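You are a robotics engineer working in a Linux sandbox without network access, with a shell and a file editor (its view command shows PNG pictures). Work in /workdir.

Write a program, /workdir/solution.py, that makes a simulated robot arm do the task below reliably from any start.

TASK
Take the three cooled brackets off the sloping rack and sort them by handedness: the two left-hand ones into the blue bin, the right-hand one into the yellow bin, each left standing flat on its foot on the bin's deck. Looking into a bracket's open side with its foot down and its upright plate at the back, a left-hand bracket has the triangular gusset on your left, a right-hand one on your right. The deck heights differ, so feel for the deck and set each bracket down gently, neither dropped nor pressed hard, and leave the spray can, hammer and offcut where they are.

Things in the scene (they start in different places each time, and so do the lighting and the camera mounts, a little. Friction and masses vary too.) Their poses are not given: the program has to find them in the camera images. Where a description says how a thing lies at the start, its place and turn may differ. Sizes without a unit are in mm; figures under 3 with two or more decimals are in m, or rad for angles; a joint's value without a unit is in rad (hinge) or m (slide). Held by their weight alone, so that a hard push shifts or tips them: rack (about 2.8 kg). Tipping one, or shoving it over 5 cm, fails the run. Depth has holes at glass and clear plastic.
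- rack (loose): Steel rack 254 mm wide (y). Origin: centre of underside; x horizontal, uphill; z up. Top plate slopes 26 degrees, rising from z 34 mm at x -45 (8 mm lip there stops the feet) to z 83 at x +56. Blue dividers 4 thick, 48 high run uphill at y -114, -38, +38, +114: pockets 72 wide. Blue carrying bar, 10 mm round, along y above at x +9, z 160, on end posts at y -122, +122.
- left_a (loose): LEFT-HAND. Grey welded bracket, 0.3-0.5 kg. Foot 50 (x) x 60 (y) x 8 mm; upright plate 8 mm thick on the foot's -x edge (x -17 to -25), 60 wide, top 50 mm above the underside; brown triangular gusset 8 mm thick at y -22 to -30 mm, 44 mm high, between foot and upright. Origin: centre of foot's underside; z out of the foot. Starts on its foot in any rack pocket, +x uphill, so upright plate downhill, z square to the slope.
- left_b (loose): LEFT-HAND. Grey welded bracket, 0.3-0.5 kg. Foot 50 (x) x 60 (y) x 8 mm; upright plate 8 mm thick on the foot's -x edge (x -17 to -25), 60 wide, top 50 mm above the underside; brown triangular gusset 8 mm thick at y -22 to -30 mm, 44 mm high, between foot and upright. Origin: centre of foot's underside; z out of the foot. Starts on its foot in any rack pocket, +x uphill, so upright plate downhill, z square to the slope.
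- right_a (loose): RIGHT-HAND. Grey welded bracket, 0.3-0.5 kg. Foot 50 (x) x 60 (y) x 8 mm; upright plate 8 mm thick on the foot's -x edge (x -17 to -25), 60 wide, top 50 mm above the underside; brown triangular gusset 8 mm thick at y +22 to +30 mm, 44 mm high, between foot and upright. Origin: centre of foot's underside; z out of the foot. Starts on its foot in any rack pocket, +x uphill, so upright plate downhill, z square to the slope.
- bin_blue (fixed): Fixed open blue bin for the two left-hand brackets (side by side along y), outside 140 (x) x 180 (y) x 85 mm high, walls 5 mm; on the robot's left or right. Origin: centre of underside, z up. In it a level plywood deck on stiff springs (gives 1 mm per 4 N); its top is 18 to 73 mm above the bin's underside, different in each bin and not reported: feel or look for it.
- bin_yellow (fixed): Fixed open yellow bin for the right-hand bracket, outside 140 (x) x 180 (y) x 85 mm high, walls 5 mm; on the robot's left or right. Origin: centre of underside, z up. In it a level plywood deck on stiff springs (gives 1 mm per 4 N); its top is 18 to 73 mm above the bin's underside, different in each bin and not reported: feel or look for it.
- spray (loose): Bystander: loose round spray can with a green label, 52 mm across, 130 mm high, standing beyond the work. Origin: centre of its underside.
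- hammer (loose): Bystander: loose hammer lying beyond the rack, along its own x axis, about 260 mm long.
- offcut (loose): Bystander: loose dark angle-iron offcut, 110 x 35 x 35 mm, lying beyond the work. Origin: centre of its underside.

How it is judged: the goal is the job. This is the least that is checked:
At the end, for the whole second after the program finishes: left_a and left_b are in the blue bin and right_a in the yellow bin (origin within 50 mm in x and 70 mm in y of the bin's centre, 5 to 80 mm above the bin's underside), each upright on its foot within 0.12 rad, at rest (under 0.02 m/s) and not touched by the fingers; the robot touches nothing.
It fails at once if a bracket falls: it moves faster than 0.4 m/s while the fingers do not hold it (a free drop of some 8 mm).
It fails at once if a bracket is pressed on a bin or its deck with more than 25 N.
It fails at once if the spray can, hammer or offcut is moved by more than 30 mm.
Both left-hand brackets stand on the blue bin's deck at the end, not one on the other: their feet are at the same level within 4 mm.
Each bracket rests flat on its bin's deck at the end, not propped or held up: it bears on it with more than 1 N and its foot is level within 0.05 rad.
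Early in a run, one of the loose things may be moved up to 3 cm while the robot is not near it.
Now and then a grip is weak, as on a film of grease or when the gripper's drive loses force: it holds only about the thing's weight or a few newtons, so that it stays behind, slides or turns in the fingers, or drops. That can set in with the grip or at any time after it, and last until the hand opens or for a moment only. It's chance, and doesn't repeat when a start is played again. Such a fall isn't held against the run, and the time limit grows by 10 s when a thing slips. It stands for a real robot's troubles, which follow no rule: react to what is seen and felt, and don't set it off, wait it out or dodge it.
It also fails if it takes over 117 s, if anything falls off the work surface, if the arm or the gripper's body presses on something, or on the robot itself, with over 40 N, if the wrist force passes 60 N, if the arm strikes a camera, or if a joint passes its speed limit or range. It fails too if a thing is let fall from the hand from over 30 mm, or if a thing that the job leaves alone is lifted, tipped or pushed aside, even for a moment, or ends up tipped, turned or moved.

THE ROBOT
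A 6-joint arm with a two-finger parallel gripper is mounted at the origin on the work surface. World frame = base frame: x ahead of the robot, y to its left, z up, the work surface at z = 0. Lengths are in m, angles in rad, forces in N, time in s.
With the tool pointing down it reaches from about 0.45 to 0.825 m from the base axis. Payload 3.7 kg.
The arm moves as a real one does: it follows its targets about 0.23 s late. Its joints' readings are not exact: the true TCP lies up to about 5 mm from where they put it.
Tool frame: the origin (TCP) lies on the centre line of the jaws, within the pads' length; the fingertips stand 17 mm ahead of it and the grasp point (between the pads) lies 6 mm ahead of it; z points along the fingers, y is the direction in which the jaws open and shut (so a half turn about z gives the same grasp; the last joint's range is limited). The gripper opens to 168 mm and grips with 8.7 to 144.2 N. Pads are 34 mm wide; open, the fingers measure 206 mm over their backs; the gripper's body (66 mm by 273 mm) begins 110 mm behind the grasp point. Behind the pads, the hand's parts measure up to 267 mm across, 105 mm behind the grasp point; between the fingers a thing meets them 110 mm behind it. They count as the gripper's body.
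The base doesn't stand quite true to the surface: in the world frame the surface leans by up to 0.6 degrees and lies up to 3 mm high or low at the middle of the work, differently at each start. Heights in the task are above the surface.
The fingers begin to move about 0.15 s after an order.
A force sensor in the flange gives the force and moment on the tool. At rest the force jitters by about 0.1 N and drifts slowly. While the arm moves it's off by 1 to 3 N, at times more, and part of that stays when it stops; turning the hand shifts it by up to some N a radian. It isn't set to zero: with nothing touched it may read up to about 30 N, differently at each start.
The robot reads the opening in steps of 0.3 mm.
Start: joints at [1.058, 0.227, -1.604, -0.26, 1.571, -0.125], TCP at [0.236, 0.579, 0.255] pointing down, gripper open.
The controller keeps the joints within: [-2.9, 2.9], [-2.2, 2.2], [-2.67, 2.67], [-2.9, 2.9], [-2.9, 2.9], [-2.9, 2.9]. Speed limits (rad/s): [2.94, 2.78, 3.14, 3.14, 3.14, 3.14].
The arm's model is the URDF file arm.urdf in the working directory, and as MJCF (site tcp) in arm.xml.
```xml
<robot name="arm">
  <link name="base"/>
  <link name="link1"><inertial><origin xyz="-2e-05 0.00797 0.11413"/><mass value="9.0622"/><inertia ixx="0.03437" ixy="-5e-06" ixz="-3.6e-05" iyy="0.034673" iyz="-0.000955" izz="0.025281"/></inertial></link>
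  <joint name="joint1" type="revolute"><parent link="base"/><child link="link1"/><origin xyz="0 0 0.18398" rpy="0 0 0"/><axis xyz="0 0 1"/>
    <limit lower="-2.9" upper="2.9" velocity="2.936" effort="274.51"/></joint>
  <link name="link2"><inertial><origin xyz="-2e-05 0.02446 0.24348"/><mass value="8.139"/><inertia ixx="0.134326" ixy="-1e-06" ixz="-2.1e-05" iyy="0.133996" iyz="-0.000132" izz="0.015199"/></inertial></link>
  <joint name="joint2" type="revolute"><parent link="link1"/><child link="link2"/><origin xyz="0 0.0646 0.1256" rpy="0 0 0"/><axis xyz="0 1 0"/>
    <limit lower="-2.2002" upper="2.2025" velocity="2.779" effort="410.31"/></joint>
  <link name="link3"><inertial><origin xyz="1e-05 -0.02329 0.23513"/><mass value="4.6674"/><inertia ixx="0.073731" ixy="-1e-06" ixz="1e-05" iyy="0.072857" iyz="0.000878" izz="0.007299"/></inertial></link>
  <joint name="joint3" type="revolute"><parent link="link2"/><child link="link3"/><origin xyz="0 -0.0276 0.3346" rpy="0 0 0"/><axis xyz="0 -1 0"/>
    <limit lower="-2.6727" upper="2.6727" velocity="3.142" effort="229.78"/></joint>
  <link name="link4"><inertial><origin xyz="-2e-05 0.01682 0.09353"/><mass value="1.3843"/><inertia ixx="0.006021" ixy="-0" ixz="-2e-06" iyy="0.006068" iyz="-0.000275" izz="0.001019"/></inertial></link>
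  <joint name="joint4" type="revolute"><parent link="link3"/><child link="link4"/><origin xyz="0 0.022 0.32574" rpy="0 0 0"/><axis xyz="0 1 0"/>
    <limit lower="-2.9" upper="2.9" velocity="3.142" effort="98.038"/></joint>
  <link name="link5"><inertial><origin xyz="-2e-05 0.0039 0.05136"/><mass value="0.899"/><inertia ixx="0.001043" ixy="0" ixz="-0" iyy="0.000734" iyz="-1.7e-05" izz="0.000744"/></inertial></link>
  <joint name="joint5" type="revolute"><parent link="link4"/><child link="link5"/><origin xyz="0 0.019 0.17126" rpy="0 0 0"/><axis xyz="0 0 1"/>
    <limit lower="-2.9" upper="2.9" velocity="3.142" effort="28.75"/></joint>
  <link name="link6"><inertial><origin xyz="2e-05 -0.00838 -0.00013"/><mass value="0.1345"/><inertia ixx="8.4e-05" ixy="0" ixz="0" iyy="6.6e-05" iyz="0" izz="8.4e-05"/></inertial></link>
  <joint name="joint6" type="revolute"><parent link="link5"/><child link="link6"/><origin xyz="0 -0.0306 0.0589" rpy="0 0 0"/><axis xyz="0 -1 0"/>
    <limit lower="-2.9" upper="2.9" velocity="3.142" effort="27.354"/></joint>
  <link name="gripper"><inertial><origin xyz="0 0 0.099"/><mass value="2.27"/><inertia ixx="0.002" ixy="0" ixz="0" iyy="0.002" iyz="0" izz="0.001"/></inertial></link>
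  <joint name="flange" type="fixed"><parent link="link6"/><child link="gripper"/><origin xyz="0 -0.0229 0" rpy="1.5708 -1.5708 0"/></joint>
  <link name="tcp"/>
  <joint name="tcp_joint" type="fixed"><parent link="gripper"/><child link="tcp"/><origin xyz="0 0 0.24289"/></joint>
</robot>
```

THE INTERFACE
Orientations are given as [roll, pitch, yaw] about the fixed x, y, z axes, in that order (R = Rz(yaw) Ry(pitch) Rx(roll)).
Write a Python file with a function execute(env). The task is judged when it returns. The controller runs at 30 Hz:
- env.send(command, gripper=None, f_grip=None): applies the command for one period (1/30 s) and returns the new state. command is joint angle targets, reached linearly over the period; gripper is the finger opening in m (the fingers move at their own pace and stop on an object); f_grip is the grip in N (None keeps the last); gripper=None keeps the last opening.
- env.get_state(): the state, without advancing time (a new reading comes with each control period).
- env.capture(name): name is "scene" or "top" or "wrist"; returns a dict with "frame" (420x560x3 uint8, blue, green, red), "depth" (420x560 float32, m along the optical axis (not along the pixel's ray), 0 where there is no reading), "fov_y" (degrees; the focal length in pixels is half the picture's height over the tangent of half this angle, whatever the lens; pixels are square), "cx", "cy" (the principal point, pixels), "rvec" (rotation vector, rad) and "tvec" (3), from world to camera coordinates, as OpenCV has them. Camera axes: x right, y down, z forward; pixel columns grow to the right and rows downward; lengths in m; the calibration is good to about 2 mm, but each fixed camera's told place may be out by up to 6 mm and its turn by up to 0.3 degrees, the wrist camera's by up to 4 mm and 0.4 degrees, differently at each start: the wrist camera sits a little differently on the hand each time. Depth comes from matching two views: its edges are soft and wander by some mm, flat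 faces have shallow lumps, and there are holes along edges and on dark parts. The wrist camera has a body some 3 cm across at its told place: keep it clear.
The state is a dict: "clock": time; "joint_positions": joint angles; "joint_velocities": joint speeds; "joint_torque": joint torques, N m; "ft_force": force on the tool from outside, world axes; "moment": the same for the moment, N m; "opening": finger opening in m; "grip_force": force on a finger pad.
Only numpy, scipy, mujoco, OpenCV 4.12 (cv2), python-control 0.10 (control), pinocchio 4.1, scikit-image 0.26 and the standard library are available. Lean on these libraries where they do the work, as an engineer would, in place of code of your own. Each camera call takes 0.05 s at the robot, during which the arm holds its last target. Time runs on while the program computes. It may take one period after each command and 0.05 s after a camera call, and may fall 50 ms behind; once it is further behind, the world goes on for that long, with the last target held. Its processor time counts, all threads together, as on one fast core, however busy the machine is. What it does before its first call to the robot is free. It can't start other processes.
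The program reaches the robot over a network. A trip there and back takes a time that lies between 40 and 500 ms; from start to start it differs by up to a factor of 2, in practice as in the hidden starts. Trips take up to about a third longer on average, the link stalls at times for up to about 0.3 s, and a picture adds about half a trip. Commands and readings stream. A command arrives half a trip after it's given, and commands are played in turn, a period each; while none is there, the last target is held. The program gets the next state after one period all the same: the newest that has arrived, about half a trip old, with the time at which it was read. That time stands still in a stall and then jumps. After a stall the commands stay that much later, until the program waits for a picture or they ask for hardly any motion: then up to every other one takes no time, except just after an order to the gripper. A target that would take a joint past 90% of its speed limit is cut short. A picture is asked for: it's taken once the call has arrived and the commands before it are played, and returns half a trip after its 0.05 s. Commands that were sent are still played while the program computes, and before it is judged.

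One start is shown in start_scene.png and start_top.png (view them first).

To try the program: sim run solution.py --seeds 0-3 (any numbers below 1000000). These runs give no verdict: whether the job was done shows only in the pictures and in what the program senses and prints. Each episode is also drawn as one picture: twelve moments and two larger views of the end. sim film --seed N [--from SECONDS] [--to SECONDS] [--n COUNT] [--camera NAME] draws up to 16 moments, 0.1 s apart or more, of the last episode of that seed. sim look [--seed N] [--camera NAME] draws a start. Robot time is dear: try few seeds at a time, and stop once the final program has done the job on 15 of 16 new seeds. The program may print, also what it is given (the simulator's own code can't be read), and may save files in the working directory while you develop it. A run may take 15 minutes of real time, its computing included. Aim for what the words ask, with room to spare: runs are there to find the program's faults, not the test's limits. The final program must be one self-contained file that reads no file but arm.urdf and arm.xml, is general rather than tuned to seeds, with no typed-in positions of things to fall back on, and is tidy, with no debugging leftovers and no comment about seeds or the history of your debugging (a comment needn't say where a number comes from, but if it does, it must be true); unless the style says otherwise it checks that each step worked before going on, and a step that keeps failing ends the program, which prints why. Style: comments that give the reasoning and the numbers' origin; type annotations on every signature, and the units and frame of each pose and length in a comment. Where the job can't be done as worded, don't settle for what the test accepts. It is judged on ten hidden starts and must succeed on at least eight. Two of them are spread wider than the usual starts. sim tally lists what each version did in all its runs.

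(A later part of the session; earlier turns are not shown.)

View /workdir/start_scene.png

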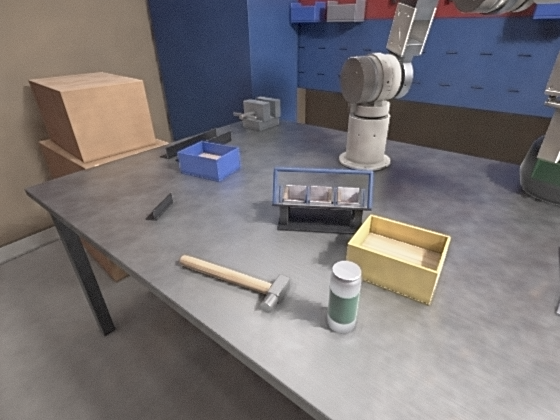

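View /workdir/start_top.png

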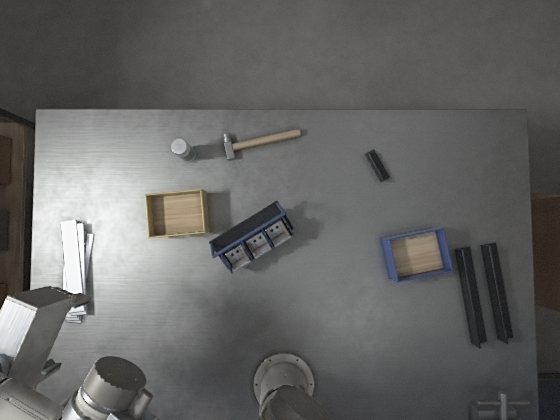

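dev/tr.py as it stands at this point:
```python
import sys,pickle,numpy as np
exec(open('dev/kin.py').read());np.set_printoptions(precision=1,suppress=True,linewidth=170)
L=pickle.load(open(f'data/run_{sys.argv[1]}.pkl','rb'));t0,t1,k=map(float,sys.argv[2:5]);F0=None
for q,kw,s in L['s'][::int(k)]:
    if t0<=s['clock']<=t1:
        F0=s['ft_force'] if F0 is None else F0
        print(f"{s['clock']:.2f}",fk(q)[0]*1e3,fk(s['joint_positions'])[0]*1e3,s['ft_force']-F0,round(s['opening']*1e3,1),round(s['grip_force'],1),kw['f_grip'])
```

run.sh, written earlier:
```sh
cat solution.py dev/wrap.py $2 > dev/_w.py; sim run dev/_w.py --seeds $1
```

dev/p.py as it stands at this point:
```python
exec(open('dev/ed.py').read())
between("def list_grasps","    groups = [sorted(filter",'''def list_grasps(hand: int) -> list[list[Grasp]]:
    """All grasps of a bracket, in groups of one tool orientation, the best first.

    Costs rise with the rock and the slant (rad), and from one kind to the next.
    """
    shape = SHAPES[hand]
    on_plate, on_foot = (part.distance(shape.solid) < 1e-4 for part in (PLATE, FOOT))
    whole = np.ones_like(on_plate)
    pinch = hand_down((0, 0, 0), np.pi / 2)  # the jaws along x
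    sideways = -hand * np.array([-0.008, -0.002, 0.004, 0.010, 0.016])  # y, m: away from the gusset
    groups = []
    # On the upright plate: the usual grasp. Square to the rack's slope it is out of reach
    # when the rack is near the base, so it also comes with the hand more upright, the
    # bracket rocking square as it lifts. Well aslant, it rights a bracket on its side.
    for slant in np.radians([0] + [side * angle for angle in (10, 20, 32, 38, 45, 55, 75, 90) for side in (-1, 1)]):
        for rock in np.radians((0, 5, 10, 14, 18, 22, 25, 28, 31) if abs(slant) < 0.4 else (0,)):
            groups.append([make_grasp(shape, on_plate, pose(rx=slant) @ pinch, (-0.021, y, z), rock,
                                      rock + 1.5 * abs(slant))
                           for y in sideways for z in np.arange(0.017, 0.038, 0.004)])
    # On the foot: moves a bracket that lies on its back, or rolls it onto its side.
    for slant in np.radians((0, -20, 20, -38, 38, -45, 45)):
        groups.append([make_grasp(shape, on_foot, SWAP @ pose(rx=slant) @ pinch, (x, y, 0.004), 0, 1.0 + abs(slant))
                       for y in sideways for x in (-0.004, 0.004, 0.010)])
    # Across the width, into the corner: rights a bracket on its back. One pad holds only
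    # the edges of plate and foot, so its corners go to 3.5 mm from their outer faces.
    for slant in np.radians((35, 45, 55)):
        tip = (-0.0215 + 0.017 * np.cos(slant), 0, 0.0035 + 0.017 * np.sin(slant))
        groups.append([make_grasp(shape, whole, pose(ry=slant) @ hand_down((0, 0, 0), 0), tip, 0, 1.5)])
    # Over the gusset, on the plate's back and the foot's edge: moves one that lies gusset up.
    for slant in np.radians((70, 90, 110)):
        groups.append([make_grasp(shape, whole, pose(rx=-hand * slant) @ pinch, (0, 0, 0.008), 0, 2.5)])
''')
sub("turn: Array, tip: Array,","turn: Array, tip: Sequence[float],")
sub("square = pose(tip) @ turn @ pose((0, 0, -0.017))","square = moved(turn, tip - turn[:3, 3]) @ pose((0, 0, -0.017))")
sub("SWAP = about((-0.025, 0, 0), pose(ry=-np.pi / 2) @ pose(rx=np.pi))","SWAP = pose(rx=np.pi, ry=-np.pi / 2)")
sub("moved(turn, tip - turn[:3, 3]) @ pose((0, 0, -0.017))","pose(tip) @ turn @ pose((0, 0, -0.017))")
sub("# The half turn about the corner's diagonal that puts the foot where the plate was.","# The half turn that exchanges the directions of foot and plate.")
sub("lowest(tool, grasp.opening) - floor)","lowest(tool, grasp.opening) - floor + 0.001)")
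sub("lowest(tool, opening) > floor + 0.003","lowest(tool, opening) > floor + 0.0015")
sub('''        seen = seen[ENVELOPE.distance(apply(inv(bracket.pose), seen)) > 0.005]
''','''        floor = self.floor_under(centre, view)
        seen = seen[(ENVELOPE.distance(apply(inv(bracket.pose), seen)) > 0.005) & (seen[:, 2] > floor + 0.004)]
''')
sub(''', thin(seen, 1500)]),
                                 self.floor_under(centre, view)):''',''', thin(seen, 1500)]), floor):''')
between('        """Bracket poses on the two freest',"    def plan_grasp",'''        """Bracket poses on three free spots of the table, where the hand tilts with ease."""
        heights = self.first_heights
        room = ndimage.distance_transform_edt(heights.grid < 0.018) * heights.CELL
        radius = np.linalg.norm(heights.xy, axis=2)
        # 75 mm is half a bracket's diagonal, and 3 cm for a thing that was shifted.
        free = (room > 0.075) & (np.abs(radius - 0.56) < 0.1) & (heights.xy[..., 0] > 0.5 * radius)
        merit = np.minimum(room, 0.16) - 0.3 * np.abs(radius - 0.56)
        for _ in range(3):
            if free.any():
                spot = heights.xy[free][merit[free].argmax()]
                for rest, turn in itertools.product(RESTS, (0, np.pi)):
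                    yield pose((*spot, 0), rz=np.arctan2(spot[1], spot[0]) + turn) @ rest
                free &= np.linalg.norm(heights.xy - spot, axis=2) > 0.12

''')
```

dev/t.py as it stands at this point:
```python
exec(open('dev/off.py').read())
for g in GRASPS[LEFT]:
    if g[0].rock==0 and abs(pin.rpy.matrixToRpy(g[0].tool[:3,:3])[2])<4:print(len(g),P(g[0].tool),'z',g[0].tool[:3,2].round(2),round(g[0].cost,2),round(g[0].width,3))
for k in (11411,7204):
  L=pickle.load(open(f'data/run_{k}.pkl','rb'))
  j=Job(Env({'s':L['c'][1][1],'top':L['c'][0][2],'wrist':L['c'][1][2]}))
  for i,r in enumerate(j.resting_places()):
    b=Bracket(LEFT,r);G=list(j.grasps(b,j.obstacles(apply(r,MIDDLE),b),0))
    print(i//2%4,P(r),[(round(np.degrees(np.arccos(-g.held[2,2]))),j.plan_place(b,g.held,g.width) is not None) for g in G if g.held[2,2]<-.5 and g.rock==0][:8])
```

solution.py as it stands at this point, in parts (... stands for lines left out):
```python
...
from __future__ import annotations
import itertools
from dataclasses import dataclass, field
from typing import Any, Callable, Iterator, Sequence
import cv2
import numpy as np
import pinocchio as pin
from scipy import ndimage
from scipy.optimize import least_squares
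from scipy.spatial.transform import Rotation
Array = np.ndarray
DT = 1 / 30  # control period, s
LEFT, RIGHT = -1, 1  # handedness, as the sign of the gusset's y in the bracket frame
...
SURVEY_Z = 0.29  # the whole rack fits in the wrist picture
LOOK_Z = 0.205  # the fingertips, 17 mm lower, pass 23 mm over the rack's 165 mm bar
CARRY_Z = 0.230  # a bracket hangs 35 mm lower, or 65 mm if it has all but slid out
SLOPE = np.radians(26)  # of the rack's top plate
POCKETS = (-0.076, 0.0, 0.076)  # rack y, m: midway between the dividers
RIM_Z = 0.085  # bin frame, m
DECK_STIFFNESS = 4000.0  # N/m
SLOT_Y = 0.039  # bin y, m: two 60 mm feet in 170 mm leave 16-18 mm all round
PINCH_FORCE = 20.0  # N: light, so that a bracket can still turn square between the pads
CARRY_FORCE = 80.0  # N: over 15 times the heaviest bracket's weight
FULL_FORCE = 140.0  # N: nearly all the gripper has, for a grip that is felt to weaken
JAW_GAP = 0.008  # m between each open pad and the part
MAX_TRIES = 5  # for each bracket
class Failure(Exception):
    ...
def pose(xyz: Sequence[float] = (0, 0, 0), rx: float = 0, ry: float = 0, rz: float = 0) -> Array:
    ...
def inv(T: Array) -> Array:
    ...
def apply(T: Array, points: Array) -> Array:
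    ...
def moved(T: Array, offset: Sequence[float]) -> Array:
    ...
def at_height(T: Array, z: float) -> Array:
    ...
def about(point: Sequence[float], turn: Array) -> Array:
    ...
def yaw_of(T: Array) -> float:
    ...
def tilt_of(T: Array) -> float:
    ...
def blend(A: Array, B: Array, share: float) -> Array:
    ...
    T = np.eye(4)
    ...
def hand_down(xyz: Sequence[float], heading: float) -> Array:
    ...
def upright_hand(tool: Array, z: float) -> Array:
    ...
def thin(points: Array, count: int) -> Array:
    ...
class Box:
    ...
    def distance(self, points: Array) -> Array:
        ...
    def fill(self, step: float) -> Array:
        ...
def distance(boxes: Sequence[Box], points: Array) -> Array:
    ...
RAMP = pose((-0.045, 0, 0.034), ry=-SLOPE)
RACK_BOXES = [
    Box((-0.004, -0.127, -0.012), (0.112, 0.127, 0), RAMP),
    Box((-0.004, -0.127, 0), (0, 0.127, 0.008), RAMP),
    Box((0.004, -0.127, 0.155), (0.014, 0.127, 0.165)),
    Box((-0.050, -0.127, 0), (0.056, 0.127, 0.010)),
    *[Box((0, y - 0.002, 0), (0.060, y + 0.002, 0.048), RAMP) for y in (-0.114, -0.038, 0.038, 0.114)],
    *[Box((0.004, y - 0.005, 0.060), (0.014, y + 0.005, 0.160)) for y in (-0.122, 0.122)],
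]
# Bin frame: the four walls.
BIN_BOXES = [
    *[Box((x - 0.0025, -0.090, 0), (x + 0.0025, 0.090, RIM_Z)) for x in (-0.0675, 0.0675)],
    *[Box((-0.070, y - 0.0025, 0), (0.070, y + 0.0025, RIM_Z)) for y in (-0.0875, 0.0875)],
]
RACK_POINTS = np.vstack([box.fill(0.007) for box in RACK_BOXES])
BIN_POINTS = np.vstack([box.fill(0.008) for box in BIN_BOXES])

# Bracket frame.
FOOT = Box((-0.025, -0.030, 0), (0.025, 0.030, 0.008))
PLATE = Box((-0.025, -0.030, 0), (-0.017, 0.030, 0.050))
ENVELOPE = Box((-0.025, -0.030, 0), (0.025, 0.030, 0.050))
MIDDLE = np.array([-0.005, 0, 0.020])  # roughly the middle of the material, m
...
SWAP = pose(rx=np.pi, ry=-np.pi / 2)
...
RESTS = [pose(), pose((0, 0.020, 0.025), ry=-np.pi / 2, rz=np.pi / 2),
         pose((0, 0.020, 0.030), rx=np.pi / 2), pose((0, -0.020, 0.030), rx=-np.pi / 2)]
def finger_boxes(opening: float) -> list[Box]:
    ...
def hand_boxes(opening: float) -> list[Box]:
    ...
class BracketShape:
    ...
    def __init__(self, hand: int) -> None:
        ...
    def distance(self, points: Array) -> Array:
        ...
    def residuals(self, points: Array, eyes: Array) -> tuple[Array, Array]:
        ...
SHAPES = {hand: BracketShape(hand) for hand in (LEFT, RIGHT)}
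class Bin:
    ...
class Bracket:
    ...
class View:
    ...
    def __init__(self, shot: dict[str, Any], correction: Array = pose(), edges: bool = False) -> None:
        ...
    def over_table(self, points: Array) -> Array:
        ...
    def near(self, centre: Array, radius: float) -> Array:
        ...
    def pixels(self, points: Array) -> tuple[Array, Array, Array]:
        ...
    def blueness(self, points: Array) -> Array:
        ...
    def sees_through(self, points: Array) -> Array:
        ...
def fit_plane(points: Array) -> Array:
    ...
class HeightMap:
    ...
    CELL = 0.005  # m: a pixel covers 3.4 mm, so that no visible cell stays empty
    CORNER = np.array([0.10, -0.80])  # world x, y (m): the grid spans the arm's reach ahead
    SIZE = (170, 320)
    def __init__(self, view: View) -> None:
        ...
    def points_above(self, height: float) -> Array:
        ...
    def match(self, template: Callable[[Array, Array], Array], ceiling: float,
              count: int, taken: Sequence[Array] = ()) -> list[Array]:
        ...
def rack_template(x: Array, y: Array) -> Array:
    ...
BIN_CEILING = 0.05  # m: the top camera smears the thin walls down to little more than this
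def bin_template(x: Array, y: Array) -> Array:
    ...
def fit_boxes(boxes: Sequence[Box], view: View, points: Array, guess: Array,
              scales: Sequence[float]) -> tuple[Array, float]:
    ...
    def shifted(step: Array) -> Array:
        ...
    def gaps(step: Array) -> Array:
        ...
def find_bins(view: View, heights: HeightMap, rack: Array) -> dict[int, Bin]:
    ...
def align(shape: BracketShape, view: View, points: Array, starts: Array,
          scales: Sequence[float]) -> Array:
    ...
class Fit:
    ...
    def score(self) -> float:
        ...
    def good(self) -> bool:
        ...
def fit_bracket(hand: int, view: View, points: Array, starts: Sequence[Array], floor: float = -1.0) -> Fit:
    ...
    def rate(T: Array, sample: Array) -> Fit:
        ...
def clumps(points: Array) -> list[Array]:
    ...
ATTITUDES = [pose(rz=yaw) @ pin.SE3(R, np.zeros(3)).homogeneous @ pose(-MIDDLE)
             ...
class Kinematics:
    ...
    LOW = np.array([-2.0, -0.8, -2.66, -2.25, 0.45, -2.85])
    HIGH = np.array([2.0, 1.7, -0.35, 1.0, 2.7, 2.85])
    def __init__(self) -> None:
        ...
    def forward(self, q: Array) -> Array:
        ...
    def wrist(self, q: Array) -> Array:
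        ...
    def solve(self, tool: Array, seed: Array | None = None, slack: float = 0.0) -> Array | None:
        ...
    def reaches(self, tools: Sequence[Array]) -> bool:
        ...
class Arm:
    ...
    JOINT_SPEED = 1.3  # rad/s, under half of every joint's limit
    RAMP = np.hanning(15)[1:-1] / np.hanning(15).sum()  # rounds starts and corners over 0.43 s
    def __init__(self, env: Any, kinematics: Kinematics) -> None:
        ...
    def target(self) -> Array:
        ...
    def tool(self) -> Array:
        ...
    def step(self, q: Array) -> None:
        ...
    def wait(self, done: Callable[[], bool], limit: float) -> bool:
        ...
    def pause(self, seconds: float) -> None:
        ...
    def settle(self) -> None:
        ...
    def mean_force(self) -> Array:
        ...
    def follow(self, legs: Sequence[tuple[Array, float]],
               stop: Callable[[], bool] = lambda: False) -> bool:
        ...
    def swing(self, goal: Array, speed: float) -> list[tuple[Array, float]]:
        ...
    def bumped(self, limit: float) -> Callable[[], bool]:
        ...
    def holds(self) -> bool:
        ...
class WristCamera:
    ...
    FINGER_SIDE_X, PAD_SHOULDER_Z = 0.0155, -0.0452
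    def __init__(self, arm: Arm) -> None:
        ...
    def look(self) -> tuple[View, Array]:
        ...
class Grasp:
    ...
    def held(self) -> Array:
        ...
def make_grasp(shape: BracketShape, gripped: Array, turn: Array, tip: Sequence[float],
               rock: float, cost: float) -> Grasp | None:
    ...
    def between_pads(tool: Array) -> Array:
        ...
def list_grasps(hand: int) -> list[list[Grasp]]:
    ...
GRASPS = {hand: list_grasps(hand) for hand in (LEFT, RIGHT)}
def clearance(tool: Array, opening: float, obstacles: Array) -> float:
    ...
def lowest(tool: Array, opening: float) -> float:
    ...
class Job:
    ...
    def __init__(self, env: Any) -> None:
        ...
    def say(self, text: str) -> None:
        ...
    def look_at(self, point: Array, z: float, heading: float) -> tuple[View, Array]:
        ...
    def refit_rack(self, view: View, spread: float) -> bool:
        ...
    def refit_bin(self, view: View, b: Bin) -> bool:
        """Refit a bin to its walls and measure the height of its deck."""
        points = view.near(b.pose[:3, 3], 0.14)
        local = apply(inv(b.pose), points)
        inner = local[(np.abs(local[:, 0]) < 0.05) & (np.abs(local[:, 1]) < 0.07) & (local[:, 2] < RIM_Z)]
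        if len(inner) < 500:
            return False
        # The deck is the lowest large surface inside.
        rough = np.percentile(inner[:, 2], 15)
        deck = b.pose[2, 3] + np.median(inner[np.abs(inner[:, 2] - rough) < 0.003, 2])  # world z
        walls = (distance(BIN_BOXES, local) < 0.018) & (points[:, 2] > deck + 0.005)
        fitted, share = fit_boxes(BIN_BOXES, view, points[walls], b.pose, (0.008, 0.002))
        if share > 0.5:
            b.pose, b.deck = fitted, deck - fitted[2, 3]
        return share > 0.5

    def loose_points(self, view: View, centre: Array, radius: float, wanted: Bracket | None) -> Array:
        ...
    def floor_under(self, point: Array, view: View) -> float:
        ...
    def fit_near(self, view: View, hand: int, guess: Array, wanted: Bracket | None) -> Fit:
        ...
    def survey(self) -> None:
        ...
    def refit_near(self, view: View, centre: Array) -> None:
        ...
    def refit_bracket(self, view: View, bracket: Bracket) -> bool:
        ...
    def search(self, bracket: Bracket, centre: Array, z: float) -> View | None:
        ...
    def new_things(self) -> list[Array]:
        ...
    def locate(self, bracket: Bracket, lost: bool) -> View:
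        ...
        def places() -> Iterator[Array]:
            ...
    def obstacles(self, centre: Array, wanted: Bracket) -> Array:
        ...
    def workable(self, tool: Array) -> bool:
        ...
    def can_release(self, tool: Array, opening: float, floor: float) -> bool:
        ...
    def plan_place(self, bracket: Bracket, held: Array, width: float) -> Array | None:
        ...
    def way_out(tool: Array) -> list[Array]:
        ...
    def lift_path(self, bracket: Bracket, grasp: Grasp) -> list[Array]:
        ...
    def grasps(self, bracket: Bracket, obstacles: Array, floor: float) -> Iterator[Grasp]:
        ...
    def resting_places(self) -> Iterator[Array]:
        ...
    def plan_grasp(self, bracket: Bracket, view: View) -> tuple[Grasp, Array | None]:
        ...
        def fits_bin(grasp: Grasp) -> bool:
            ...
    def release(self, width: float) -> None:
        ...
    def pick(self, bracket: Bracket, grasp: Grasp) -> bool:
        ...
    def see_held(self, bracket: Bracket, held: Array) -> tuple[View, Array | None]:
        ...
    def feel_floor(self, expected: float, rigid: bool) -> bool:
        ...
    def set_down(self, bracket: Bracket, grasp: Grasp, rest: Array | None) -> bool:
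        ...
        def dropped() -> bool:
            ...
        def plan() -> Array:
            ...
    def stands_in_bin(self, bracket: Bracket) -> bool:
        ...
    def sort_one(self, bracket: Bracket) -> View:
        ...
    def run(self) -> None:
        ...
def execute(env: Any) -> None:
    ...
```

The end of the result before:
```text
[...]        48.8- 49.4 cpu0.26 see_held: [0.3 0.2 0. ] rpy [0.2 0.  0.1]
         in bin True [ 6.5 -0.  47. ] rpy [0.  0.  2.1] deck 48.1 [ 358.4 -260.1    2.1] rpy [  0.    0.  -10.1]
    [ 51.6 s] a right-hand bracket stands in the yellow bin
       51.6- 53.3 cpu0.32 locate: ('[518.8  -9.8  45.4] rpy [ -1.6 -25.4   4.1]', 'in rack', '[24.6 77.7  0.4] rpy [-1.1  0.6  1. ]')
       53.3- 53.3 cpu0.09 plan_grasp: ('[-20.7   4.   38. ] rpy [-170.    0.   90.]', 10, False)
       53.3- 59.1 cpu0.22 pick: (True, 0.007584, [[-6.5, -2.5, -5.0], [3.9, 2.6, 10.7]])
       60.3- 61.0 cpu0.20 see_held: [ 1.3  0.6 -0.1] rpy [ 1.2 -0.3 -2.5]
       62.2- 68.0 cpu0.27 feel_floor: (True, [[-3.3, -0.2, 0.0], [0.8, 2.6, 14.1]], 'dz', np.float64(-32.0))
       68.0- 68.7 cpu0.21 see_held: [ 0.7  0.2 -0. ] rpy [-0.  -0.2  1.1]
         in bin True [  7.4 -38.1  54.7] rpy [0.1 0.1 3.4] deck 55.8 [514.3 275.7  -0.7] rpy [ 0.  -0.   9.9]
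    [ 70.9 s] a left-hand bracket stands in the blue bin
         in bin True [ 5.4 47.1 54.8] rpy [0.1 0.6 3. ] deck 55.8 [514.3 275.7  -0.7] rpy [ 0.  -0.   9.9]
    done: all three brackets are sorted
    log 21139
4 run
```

```bash
cd /workdir; cat > dev/p.py <<'E'
exec(open('dev/ed.py').read())
sub('''    # Over the gusset, on''','''    # Across the width, along the plate or the foot: fits where jaws along x have no room.
    for slant, tip in ((0, (-0.013, 0, 0.020)), (np.pi / 2, (-0.005, 0, 0.012))):
        groups.append([make_grasp(shape, whole, pose(ry=slant) @ hand_down((0, 0, 0), 0), tip, 0, 1.6)])
    # Over the gusset, on''')
sub('''# Bin frame: the four walls.
BIN_BOXES = [
    *[Box((x - 0.0025, -0.090, 0), (x + 0.0025, 0.090, RIM_Z)) for x in (-0.0675, 0.0675)],
    *[Box((-0.070, y - 0.0025, 0), (0.070, y + 0.0025, RIM_Z)) for y in (-0.0875, 0.0875)],
]
''','''

def bin_walls(half: float) -> list[Box]:
    """A bin's four walls in its frame, `half` (m) to each side of their middle planes."""
    return ([Box((x - half, -0.090, 0), (x + half, 0.090, RIM_Z)) for x in (-0.0675, 0.0675)]
            + [Box((-0.070, y - half, 0), (0.070, y + half, RIM_Z)) for y in (-0.0875, 0.0875)])


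BIN_BOXES = bin_walls(0.0025)
''')
sub('''        fitted, share = fit_boxes(BIN_BOXES, view, points[walls], b.pose, (0.008, 0.002))
''','''        # A face could be taken for either side of a 5 mm wall. So its points are moved
        # away from the camera into the wall's middle plane, and that plane is fitted.
        away = np.sign(local - apply(inv(b.pose), view.camera[:3, 3])) * (1, 1, 0)
        middles = apply(b.pose, local + 0.0025 * away * (local[:, 2:] < RIM_Z - 0.004))
        fitted, share = fit_boxes(bin_walls(0), view, middles[walls], b.pose, (0.008, 0.002))
''')
E
python3 dev/p.py; cat > dev/t.py <<'E'
exec(open('dev/off.py').read())
for k in (21139,76286,53732):
    L=pickle.load(open(f'data/run_{k}.pkl','rb'))
    j=Job(Env({'s':L['c'][1][1],'top':L['c'][0][2],'wrist':L['c'][1][2]}));p0=j.bins[LEFT].pose
    for n,s,c in L['c'][2:]:
        v=View(c,j.camera.correction);b=Bin('',p0)
        if np.linalg.norm(v.camera[:2,3]-p0[:2,3])<.16:print(k,round(s['clock']),j.refit_bin(v,b),P(b.pose),round(b.deck,4))
E
OMP_NUM_THREADS=1 python3 dev/t.py; sed -i 's/^PLAN=.*/PLAN={0:{1:1.6},11411:{1:0.35},7204:{2:1.6}}/' dev/inj.py; sh dev/run.sh 4,8,10,11 dev/inj.py > out.txt; grep -v -e drawn -e printed -e survey out.txt | cut -c1-190 | awk '/^seed/{n=0} n++<34'
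```

```text
import 18.79066801071167 [136, 136]
21139 23 True [514.1 279.8  -1.1] rpy [ 0.  -0.  10.3] 0.0568
21139 30 True [512.9 278.7  -1.4] rpy [ 0.  -0.   9.6] 0.0547
21139 32 True [512.9 279.2  -1.2] rpy [ 0.  -0.   9.8] 0.0558
21139 61 True [513.5 278.1  -0.7] rpy [ 0.  -0.   9.7] 0.0557
21139 69 True [513.5 277.   -1. ] rpy [ 0.  -0.   9.7] 0.054
21139 71 True [513.4 278.8  -0.8] rpy [ 0.  -0.   9.6] 0.0549
76286 14 True [418.8 268.8   5.5] rpy [ 0.   0.  -3.6] 0.0237
76286 23 True [419.4 268.9   5.9] rpy [ 0.   0.  -3.6] 0.0219
76286 25 True [418.8 268.3   5.5] rpy [ 0.   0.  -3.6] 0.0229
76286 57 True [418.9 266.9   5.3] rpy [ 0.   0.  -3.4] 0.0229
76286 62 True [420.4 267.1   5.1] rpy [ 0.   0.  -3.8] 0.022
76286 63 True [420.1 267.5   5.2] rpy [ 0.   0.  -3.8] 0.0221
53732 14 True [ 590.7 -347.6   -1.8] rpy [ 0.  -0.   7.6] 0.0437
53732 20 True [ 591.1 -346.9   -1.2] rpy [ 0.  -0.   7.9] 0.042
53732 23 True [ 590.7 -347.8   -1.7] rpy [ 0.  -0.   7.8] 0.0427
53732 61 True [ 590.9 -349.    -2.2] rpy [ 0.  -0.   7.7] 0.0428
53732 68 True [ 591.3 -348.4   -1.5] rpy [ 0. -0.  8.] 0.0408
53732 70 True [ 591.3 -348.7   -2.1] rpy [ 0.  -0.   7.7] 0.0419
seed 4: ran (117.95 s, 0.85 s of it while the program computed)
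  peaks (forces smoothed over 0.04 s; joint_speed as a share of its limit): {'wrist_N': 34.95, 'joint_speed': 0.41}
    inject {1: 0.35}
        3.9-  5.6 cpu0.30 locate: ('[532.   36.6  48.8] rpy [ -1.5 -26.   21.3]', 'in rack', '[ 25.  -74.6   0.4] rpy [-0.8 -0.   1.4]')
        5.6-  5.6 cpu0.11 plan_grasp: ('[-20.7   4.   38. ] rpy [-170.    0.   90.]', 10, False)
        5.6- 11.4 cpu0.15 pick: (True, 0.002212, [[-4.1, -2.3, -6.5], [5.2, 1.6, 6.4]])
    [ 11.4 s] the left-hand bracket slipped out of the fingers
       11.9- 13.3 cpu0.50 search: (True, array([0.5194, 0.0323, 0.0646]))
       13.3- 15.0 cpu0.50 search: (True, array([ 0.438 , -0.0142,  0.0247]))
       11.9- 15.0 cpu1.01 locate: ('[456.9 -16.9  29.2] rpy [-65.9 -89.8  59.3]', 'in rack', '[ -63.3 -100.5   21.9] rpy [-27.1 -63.8   0.3]')
       15.0- 15.0 cpu0.57 plan_grasp: ('[12.  10.2  4. ] rpy [  90.    0. -110.]', 0, '[ 380.  -401.8   25. ] rpy [ -0.  -90.   41.3]')
       15.0- 23.1 cpu0.21 pick: (True, 0.007584, [[-3.2, -0.7, -6.5], [5.0, 7.5, 8.6]])
       24.7- 25.6 cpu0.13 see_held: [-0.8  3.7  2.1] rpy [-0.7  0.4 -0.3]
       26.9- 35.5 cpu0.32 feel_floor: (True, [[-0.6, -1.5, -3.1], [1.3, 1.4, 13.1]], 'dz', np.float64(-35.1))
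       35.5- 36.4 cpu0.13 see_held: [0.1 0.2 0. ] rpy [ 0.8 -0.2  0.2]
    [ 38.2 s] laid the left-hand bracket on the table for a better grip
       38.2- 40.2 cpu0.19 locate: ('[ 379.8 -399.8   30.4] rpy [ 45.8 -89.8  -2.2]', 'in rack', '[-246.6 -433.3  112.6] rpy [ 23.6 -63.8  -0.2]')
       40.2- 40.2 cpu0.43 plan_grasp: ('[ 2.5  0.  27.5] rpy [-180.  -45. -180.]', 0, False)
       40.2- 45.4 cpu0.15 pick: (True, 0.0028439999999999997, [[-5.9, -6.0, -8.8], [3.9, 8.4, 10.7]])
    [ 45.4 s] the left-hand bracket slipped out of the fingers
       46.1- 49.5 cpu0.36 search: (True, array([ 0.3653, -0.4136,  0.0255]))
       49.5- 51.0 cpu0.27 search: (True, array([ 0.3455, -0.3887,  0.0259]))
       46.1- 51.0 cpu0.63 locate: ('[ 362.8 -376.2   30. ] rpy [  2.4 -88.9  40.3]', 'in rack', '[-253.7 -405.2  115.7] rpy [ 21.7 -63.    0.8]')
       51.0- 51.0 cpu0.33 plan_grasp: ('[ 2.5  0.  27.5] rpy [-180.  -45. -180.]', 0, False)
       51.0- 58.4 cpu0.21 pick: (True, 0.001264, [[-1.4, -3.0, -3.8], [8.2, 4.9, 6.9]])
    [ 58.4 s] the left-hand bracket slipped out of the fingers
       59.1- 62.4 cpu0.38 search: (True, array([ 0.3481, -0.3898,  0.0254]))
       62.4- 64.0 cpu0.34 search: (True, array([ 0.3295, -0.3671,  0.0259]))
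       59.1- 64.0 cpu0.73 locate: ('[ 344.9 -353.8   30.4] rpy [ -2.9 -89.5  45.1]', 'in rack', '[-261.7 -378.   120.1] rpy [ 21.6 -63.6   0.5]')
       64.0- 64.0 cpu0.35 plan_grasp: ('[ 2.5  0.  27.5] rpy [180.  45.   0.]', 0, False)
       64.0- 69.6 cpu0.15 pick: (True, 0.007267999999999999, [[-4.5, -7.6, -9.1], [2.1, 4.1, 2.7]])
       71.2- 72.1 cpu0.26 see_held: [-15.8  23.4  -3.4] rpy [-2.6  0.8  0.8]
       73.4- 78.7 cpu0.21 feel_floor: (True, [[-12.5, -2.5, -1.8], [0.0, 7.4, 12.0]], 'dz', np.float64(-22.2))
       78.7- 79.5 cpu0.19 see_held: [-0.2  1.2  0.1] rpy [-0.2  0.2 -0.2]
seed 8: ran (43.66 s, 0.46 s of it while the program computed)
  peaks (forces smoothed over 0.04 s; joint_speed as a share of its limit): {'wrist_N': 13.28, 'joint_speed': 0.41}
    inject {2: 1.6}
        3.9-  5.4 cpu0.26 locate: ('[498.1 -94.5  45.8] rpy [  0.9 -26.4  -1.4]', 'in rack', '[ 26.1 -77.5   0.1] rpy [ 1.2 -0.4  0.5]')
        5.4-  5.4 cpu0.08 plan_grasp: ('[-19.8  -4.   41.8] rpy [-166.    0.   90.]', 14, False)
        5.4- 11.0 cpu0.14 pick: (True, 0.007584, [[-8.4, -3.6, -7.2], [1.7, 3.8, 7.1]])
       12.1- 12.9 cpu0.17 see_held: [3.  0.4 0.5] rpy [-0.6 -0.2 -1.9]
       14.0- 19.4 cpu0.18 feel_floor: (True, [[-2.1, -1.1, -1.5], [2.8, 2.6, 14.2]], 'dz', np.float64(-27.2))
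       19.4- 20.1 cpu0.23 see_held: [ 0.  -0.1  0. ] rpy [0.5 0.  0.1]
         in bin True [ 6.5 -1.1 38.6] rpy [-0.2 -0.2  2.1] deck 39.4 [ 371.2 -283.6    1. ] rpy [ 0.   0.  -5.6]
    [ 22.6 s] a right-hand bracket stands in the yellow bin
       22.6- 24.3 cpu0.25 locate: ('[499.9 -17.2  45.7] rpy [ -1.8 -26.7  -1. ]', 'in rack', '[25.7  0.4  0.1] rpy [-1.5 -0.7  0.6]')
       24.3- 24.3 cpu0.06 plan_grasp: ('[-19.8   4.   41.8] rpy [-166.    0.   90.]', 14, False)
       24.3- 30.1 cpu0.14 pick: (True, 0.007584, [[-11.0, -2.3, -7.1], [2.2, 2.9, 9.7]])
    [ 30.8 s] the grip weakens; squeezing harder
    [ 31.2 s] the left-hand bracket slipped out of the fingers
       31.6- 33.3 cpu0.29 search: (False, array([0.5099, 0.0933, 0.2086]))
       35.5- 37.5 cpu0.16 search: (False, array([0.272 , 0.6958, 0.    ]))
       37.5- 40.6 cpu0.50 search: (True, array([ 0.3522, -0.07  ,  0.    ]))
       40.6- 42.1 cpu0.46 search: (True, array([ 0.3555, -0.0669,  0.0136]))
       31.6- 42.1 cpu1.58 locate: ('[339.8 -57.9  24.2] rpy [-179.9   46.   152.3]', 'in rack', '[-127.6  -45.6   50.5] rpy [-168.1   21.9  161.1]')
    stopped: no grasp of the bracket is within reach and clear of other things
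    log 7204
seed 10: ran (22.03 s, 0.33 s of it while the program computed)
  peaks (forces smoothed over 0.04 s; joint_speed as a share of its limit): {'wrist_N': 10.0, 'joint_speed': 0.41}
    inject {1: 1.6}
        4.1-  5.8 cpu0.29 locate: ('[ 585.2 -122.8   44.7] rpy [ -0.6 -25.6  -4.2]', 'in rack', '[ 24.3 -77.7   1.2] rpy [-0.8  0.4 -0.3]')
        5.8-  5.8 cpu0.04 plan_grasp: ('[-21.   4.  34.] rpy [180.  -0.  90.]', 0, False)
        5.8- 12.1 cpu0.17 pick: (True, 0.007584, [[-4.5, -2.8, -7.8], [6.4, 1.6, 7.8]])
    [ 12.6 s] the grip weakens; squeezing harder
    [ 13.1 s] the left-hand bracket slipped out of the fingers
       13.6- 15.3 cpu0.47 search: (False, array([ 0.5482, -0.1338,  0.2157]))
       18.1- 20.4 cpu0.17 search: (False, array([0.2706, 0.7031, 0.    ]))
    stopped: cannot bring the wrist camera over the place
    log 75251
seed 11: ran (70.77 s, 0.57 s of it while the program computed)
  peaks (forces smoothed over 0.04 s; joint_speed as a share of its limit): {'wrist_N': 11.91, 'joint_speed': 0.41}
    inject {1: 1.6}
        3.6-  5.2 cpu0.29 locate: ('[450.4 -13.2  41.4] rpy [  1.  -26.6 -27. ]', 'in rack', '[ 26.7 -77.8  -0.7] rpy [ 0.7 -0.6 -0.7]')
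        5.2-  5.2 cpu0.34 plan_grasp: ('[-18.6  -7.   45.3] rpy [-161.7    9.5   93.1]', 18, False)
        5.2- 10.3 cpu0.13 pick: (True, 0.002212, [[-6.8, -3.1, -2.7], [2.0, 3.0, 8.1]])
    [ 10.3 s] the right-hand bracket slipped out of the fingers
       10.8- 12.5 cpu0.52 search: (True, array([ 0.4382, -0.0074,  0.057 ]))
       12.5- 13.9 cpu0.54 search: (True, array([ 0.4395, -0.0058,  0.0566]))
       10.8- 13.9 cpu1.07 locate: ('[451.4 -12.   41.2] rpy [  1.1 -26.7 -26. ]', 'in rack', '[ 26.6 -76.1  -1. ] rpy [ 1.  -0.7 -0.1]')
       13.9- 13.9 cpu0.06 plan_grasp: ('[-18.4  -4.   45.4] rpy [-158.    0.   90.]', 22, False)
       13.9- 19.8 cpu0.15 pick: (True, 0.006952, [[-7.0, -3.1, -6.8], [1.2, 2.4, 7.8]])
       21.0- 21.7 cpu0.17 see_held: [  3.5  -0.1 -16.5] rpy [-1.   0.1 -1.3]
       22.8- 25.8 cpu0.09 feel_floor: (True, [[-2.9, 0.0, -0.8], [0.7, 3.1, 13.9]], 'dz', np.float64(-8.7))
       25.8- 26.5 cpu0.18 see_held: [-0.1 -0.1  0.1] rpy [ 0.  -0.4 -0.1]
         in bin True [ 5.9 -0.3 61.5] rpy [-0.  -0.6  0.1] deck 61.9 [ 405.  -226.2   -3.3] rpy [ 0.  -0.   0.8]
    [ 28.6 s] a right-hand bracket stands in the yellow bin
       28.6- 30.6 cpu0.26 locate: ('[484.4  58.3  41.3] rpy [ -0.8 -26.4 -25.1]', 'in rack', '[26.3  1.6 -0.7] rpy [-0.4 -0.4  0.9]')
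       30.6- 30.6 cpu0.04 plan_grasp: ('[-20.7   4.   38. ] rpy [-170.    0.   90.]', 10, False)
       30.6- 36.4 cpu0.14 pick: (True, 0.007584, [[-9.5, -2.6, -5.7], [2.2, 2.9, 10.0]])
       37.6- 38.4 cpu0.16 see_held: [ 2.2 -0.9  1.3] rpy [ 0.4 -0.2 -0.5]
       39.6- 45.6 cpu0.23 feel_floor: (True, [[-2.4, -1.3, -1.3], [1.3, 0.9, 13.4]], 'dz', np.float64(-32.0))
       45.6- 46.4 cpu0.19 see_held: [-1.   0.4 -0. ] rpy [ 0.4 -0.2 -1.1]
         in bin True [ 6.9 39.1 30.1] rpy [ 0.1 -0.7  1.1] deck 30.7 [387.9 288.3  -5. ] rpy [ 0.  0. -8.]
    [ 48.7 s] a left-hand bracket stands in the blue bin
       48.7- 50.5 cpu0.23 locate: ('[515.7 122.9  41.5] rpy [ -1.4 -27.1 -24.9]', 'in rack', '[26.3 73.4 -0.6] rpy [-1.  -1.1  0.8]')
       50.5- 50.5 cpu0.04 plan_grasp: ('[-21.   4.  34.] rpy [180.  -0.  90.]', 0, False)
       50.5- 56.8 cpu0.17 pick: (True, 0.007584, [[-6.8, -2.9, -5.8], [0.9, 3.4, 5.5]])
       57.7- 58.4 cpu0.17 see_held: [ 1.7 -0.8  1.3] rpy [ 0.9 -0.3 -1.1]
       59.6- 66.2 cpu0.27 feel_floor: (True, [[-2.0, -1.0, -1.2], [1.4, 1.1, 12.8]], 'dz', np.float64(-36.0))
       66.2- 66.9 cpu0.20 see_held: [ 0.2  0.4 -0. ] rpy [-0.  -0.2  1.1]
         in bin True [  8.6 -38.5  29.5] rpy [-0.  -1.5  0.9] deck 30.0 [387.8 289.5  -5. ] rpy [ 0.   0.  -8.4]
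    [ 69.2 s] a left-hand bracket stands in the blue bin
         in bin True [ 7.  38.  29.4] rpy [-0.6 -0.7  2.7] deck 30.0 [387.8 289.5  -5. ] rpy [ 0.   0.  -8.4]
```

```bash
cd /workdir; python3 dev/tr.py 57044 8.3 10.4 4; echo; python3 dev/tr.py 57044 17.2 21.2 4; ls -t pics | head -4; sim film --seed 10 --from 12 --to 22 --n 8 --camera top
```

```text
8.38 [413.9  -3.5  73.4] [414.2  -3.4  73.8] [0. 0. 0.] 13.6 18.6 20.0
8.50 [414.2  -3.6  74.2] [414.2  -3.4  73.8] [-0.7  0.2  1.3] 13.6 18.6 20.0
8.61 [415.2  -4.2  77.3] [414.3  -3.5  73.9] [ 5.7 -1.7 -4.3] 13.3 8.7 20.0
8.78 [416.8  -5.1  82.1] [414.2  -3.5  73.8] [ 6.5 -1.3 -4.4] 13.3 8.6 20.0
8.91 [418.7  -6.1  86.9] [413.5  -3.6  73.3] [ 6.9 -2.4 -5.1] 13.9 8.6 20.0
8.98 [419.5  -6.6  91.7] [413.3  -3.7  73.7] [ 5.3 -1.7 -6.1] 13.9 8.6 20.0
9.16 [418.2  -5.9  96.5] [415.4  -4.6  79.1] [ 4.6 -1.7 -5.6] 11.1 8.4 20.0
9.30 [416.2  -5.  101.1] [417.5  -5.5  84.2] [ 3.8 -0.4 -7.8] 7.9 8.5 20.0
9.43 [414.9  -4.4 103.8] [418.5  -6.1  88.8] [ 4.1 -0.3 -7.9] 7.9 8.6 20.0
9.53 [414.7  -4.2 104.4] [418.4  -6.2  92.4] [ 4.2 -0.4 -8.6] 7.9 8.6 20.0
9.72 [414.7  -4.2 104.6] [417.1  -5.7  99.3] [ 5.  -1.2 -7.6] 7.9 8.6 80.0
9.84 [414.5  -4.  110.3] [416.2  -4.9 102.7] [ 4.4 -1.3 -7.2] 7.9 8.6 80.0
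9.96 [413.4  -3.2 127.9] [415.3  -4.4 103.8] [ 4.1 -0.8 -6.7] 7.9 8.6 80.0
10.06 [411.2  -2.1 151.5] [414.5  -4.3 103.8] [ 4.2 -0.8 -6.9] 7.9 8.6 80.0
10.24 [408.9  -1.  175.4] [413.1  -3.2 107.2] [ 6.5 -1.1 -8. ] 4.1 0.0 80.0
10.37 [408.4  -0.7 181.8] [412.5  -2.7 118.1] [ 5.  -1.4 -9.8] 0.3 0.0 80.0

17.25 [416.2  -0.2  73.4] [416.5  -0.2  74.2] [0. 0. 0.] 19.6 0.0 20.0
17.38 [416.2  -0.2  73.5] [416.4  -0.2  73.9] [-6.   2.9  7.6] 15.2 19.2 20.0
17.54 [416.6  -0.5  74.7] [416.5  -0.2  74. ] [-5.5  2.3  6.9] 15.2 20.2 20.0
17.64 [417.8  -1.1  78.5] [416.5  -0.2  74. ] [-5.1  2.4  7.2] 15.2 20.1 20.0
17.79 [419.5  -2.   83.4] [416.5  -0.2  74. ] [-5.3  2.4  7.1] 15.2 20.1 20.0
17.93 [421.7  -3.1  88.1] [415.9  -0.2  73.9] [-2.9  2.1  6. ] 14.9 20.1 20.0
18.07 [423.6  -4.1  92.7] [416.5  -0.6  76.5] [-4.3  2.7  5.7] 13.9 20.2 20.0
18.19 [423.5  -4.1  97.5] [418.5  -1.7  81. ] [ 1.5 -2.5 -0.7] 7.9 19.9 20.0
18.33 [421.6  -3.2 102.2] [419.9  -2.7  85.3] [-1.   0.7 -2.3] 7.9 20.0 20.0
18.47 [419.9  -2.3 106.2] [422.2  -3.8  90.5] [-1.2  0.7 -2.7] 7.9 20.0 20.0
18.54 [419.1  -2.  107.8] [422.9  -4.1  93.2] [-0.6 -0.  -1.3] 7.9 20.0 20.0
18.73 [419.1  -2.  107.9] [422.1  -3.9  99.3] [-0.4  0.9 -1.8] 7.9 20.0 80.0
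18.88 [419.   -1.9 109.7] [421.2  -3.4 104.1] [ 0.3  0.1 -1.3] 7.9 20.0 80.0
18.98 [418.2  -1.3 121.2] [420.5  -2.9 106.1] [-0.7  0.6 -1.5] 7.9 20.0 80.0
19.14 [416.   -0.1 143. ] [419.4  -2.2 107.2] [-0.4  0.7 -2. ] 7.9 20.1 80.0
19.24 [413.3   1.3 166.8] [418.9  -2.  107.5] [-0.1  0.3 -1.9] 7.9 20.1 80.0
19.40 [410.5   2.6 190.7] [417.1  -1.5 111.2] [-0.6  0.5 -5.5] 7.0 80.0 80.0
19.52 [407.7   4.  213.4] [416.2  -0.9 122.2] [-0.5  0.3 -4.9] 7.0 80.0 80.0
19.66 [405.8   4.8 227.2] [416.   -0.1 144.7] [ 0.8 -0.5 -3.6] 7.0 80.0 80.0
19.79 [405.4   5.  230. ] [414.5   1.  168.4] [ 1.4  0.4 -3.9] 7.0 80.0 80.0
19.91 [405.4   4.6 230. ] [412.4   2.2 189.1] [ 0.7 -1.  -3.3] 7.0 80.0 80.0
20.03 [406.8  -5.2 230. ] [410.2   3.3 209.1] [-0.   0.1 -3.3] 7.0 80.0 80.0
20.19 [409.5 -35.6 230. ] [407.7   4.3 224.3] [ 1.2 -0.3 -1.9] 7.0 80.0 80.0
20.33 [409.8 -76.2 230. ] [406.1   4.6 227.9] [ 0.3  0.9 -3.6] 7.0 80.0 80.0
20.47 [ 405.9 -117.6  230. ] [406.4  -0.4 229.2] [ 0.1  3.  -3.3] 7.0 80.0 80.0
20.60 [ 397.9 -158.9  230. ] [408.2 -19.9 229.7] [-0.3  1.6 -4.1] 7.0 80.0 80.0
20.73 [ 386.3 -198.3  230. ] [409.7 -52.7 229.6] [ 0.3  1.1 -4.9] 7.0 80.0 80.0
20.87 [ 376.8 -223.3  230. ] [408.3 -91.6 229.5] [ 0.6 -0.7 -4. ] 7.0 80.0 80.0
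20.98 [ 374.4 -228.9  230. ] [ 404.3 -124.6  229.4] [-0.2  0.6 -2.4] 7.0 80.0 80.0
21.13 [ 374.4 -229.   230. ] [ 393.8 -172.2  229.4] [ 0.8 -1.4 -2.6] 7.0 80.0 80.0
film_37_11.png
film_37_10.png
film_37_8.png
film_37_4.png
picture: /workdir/pics/part_0_10.png
```

View /workdir/pics/part_0_10.png

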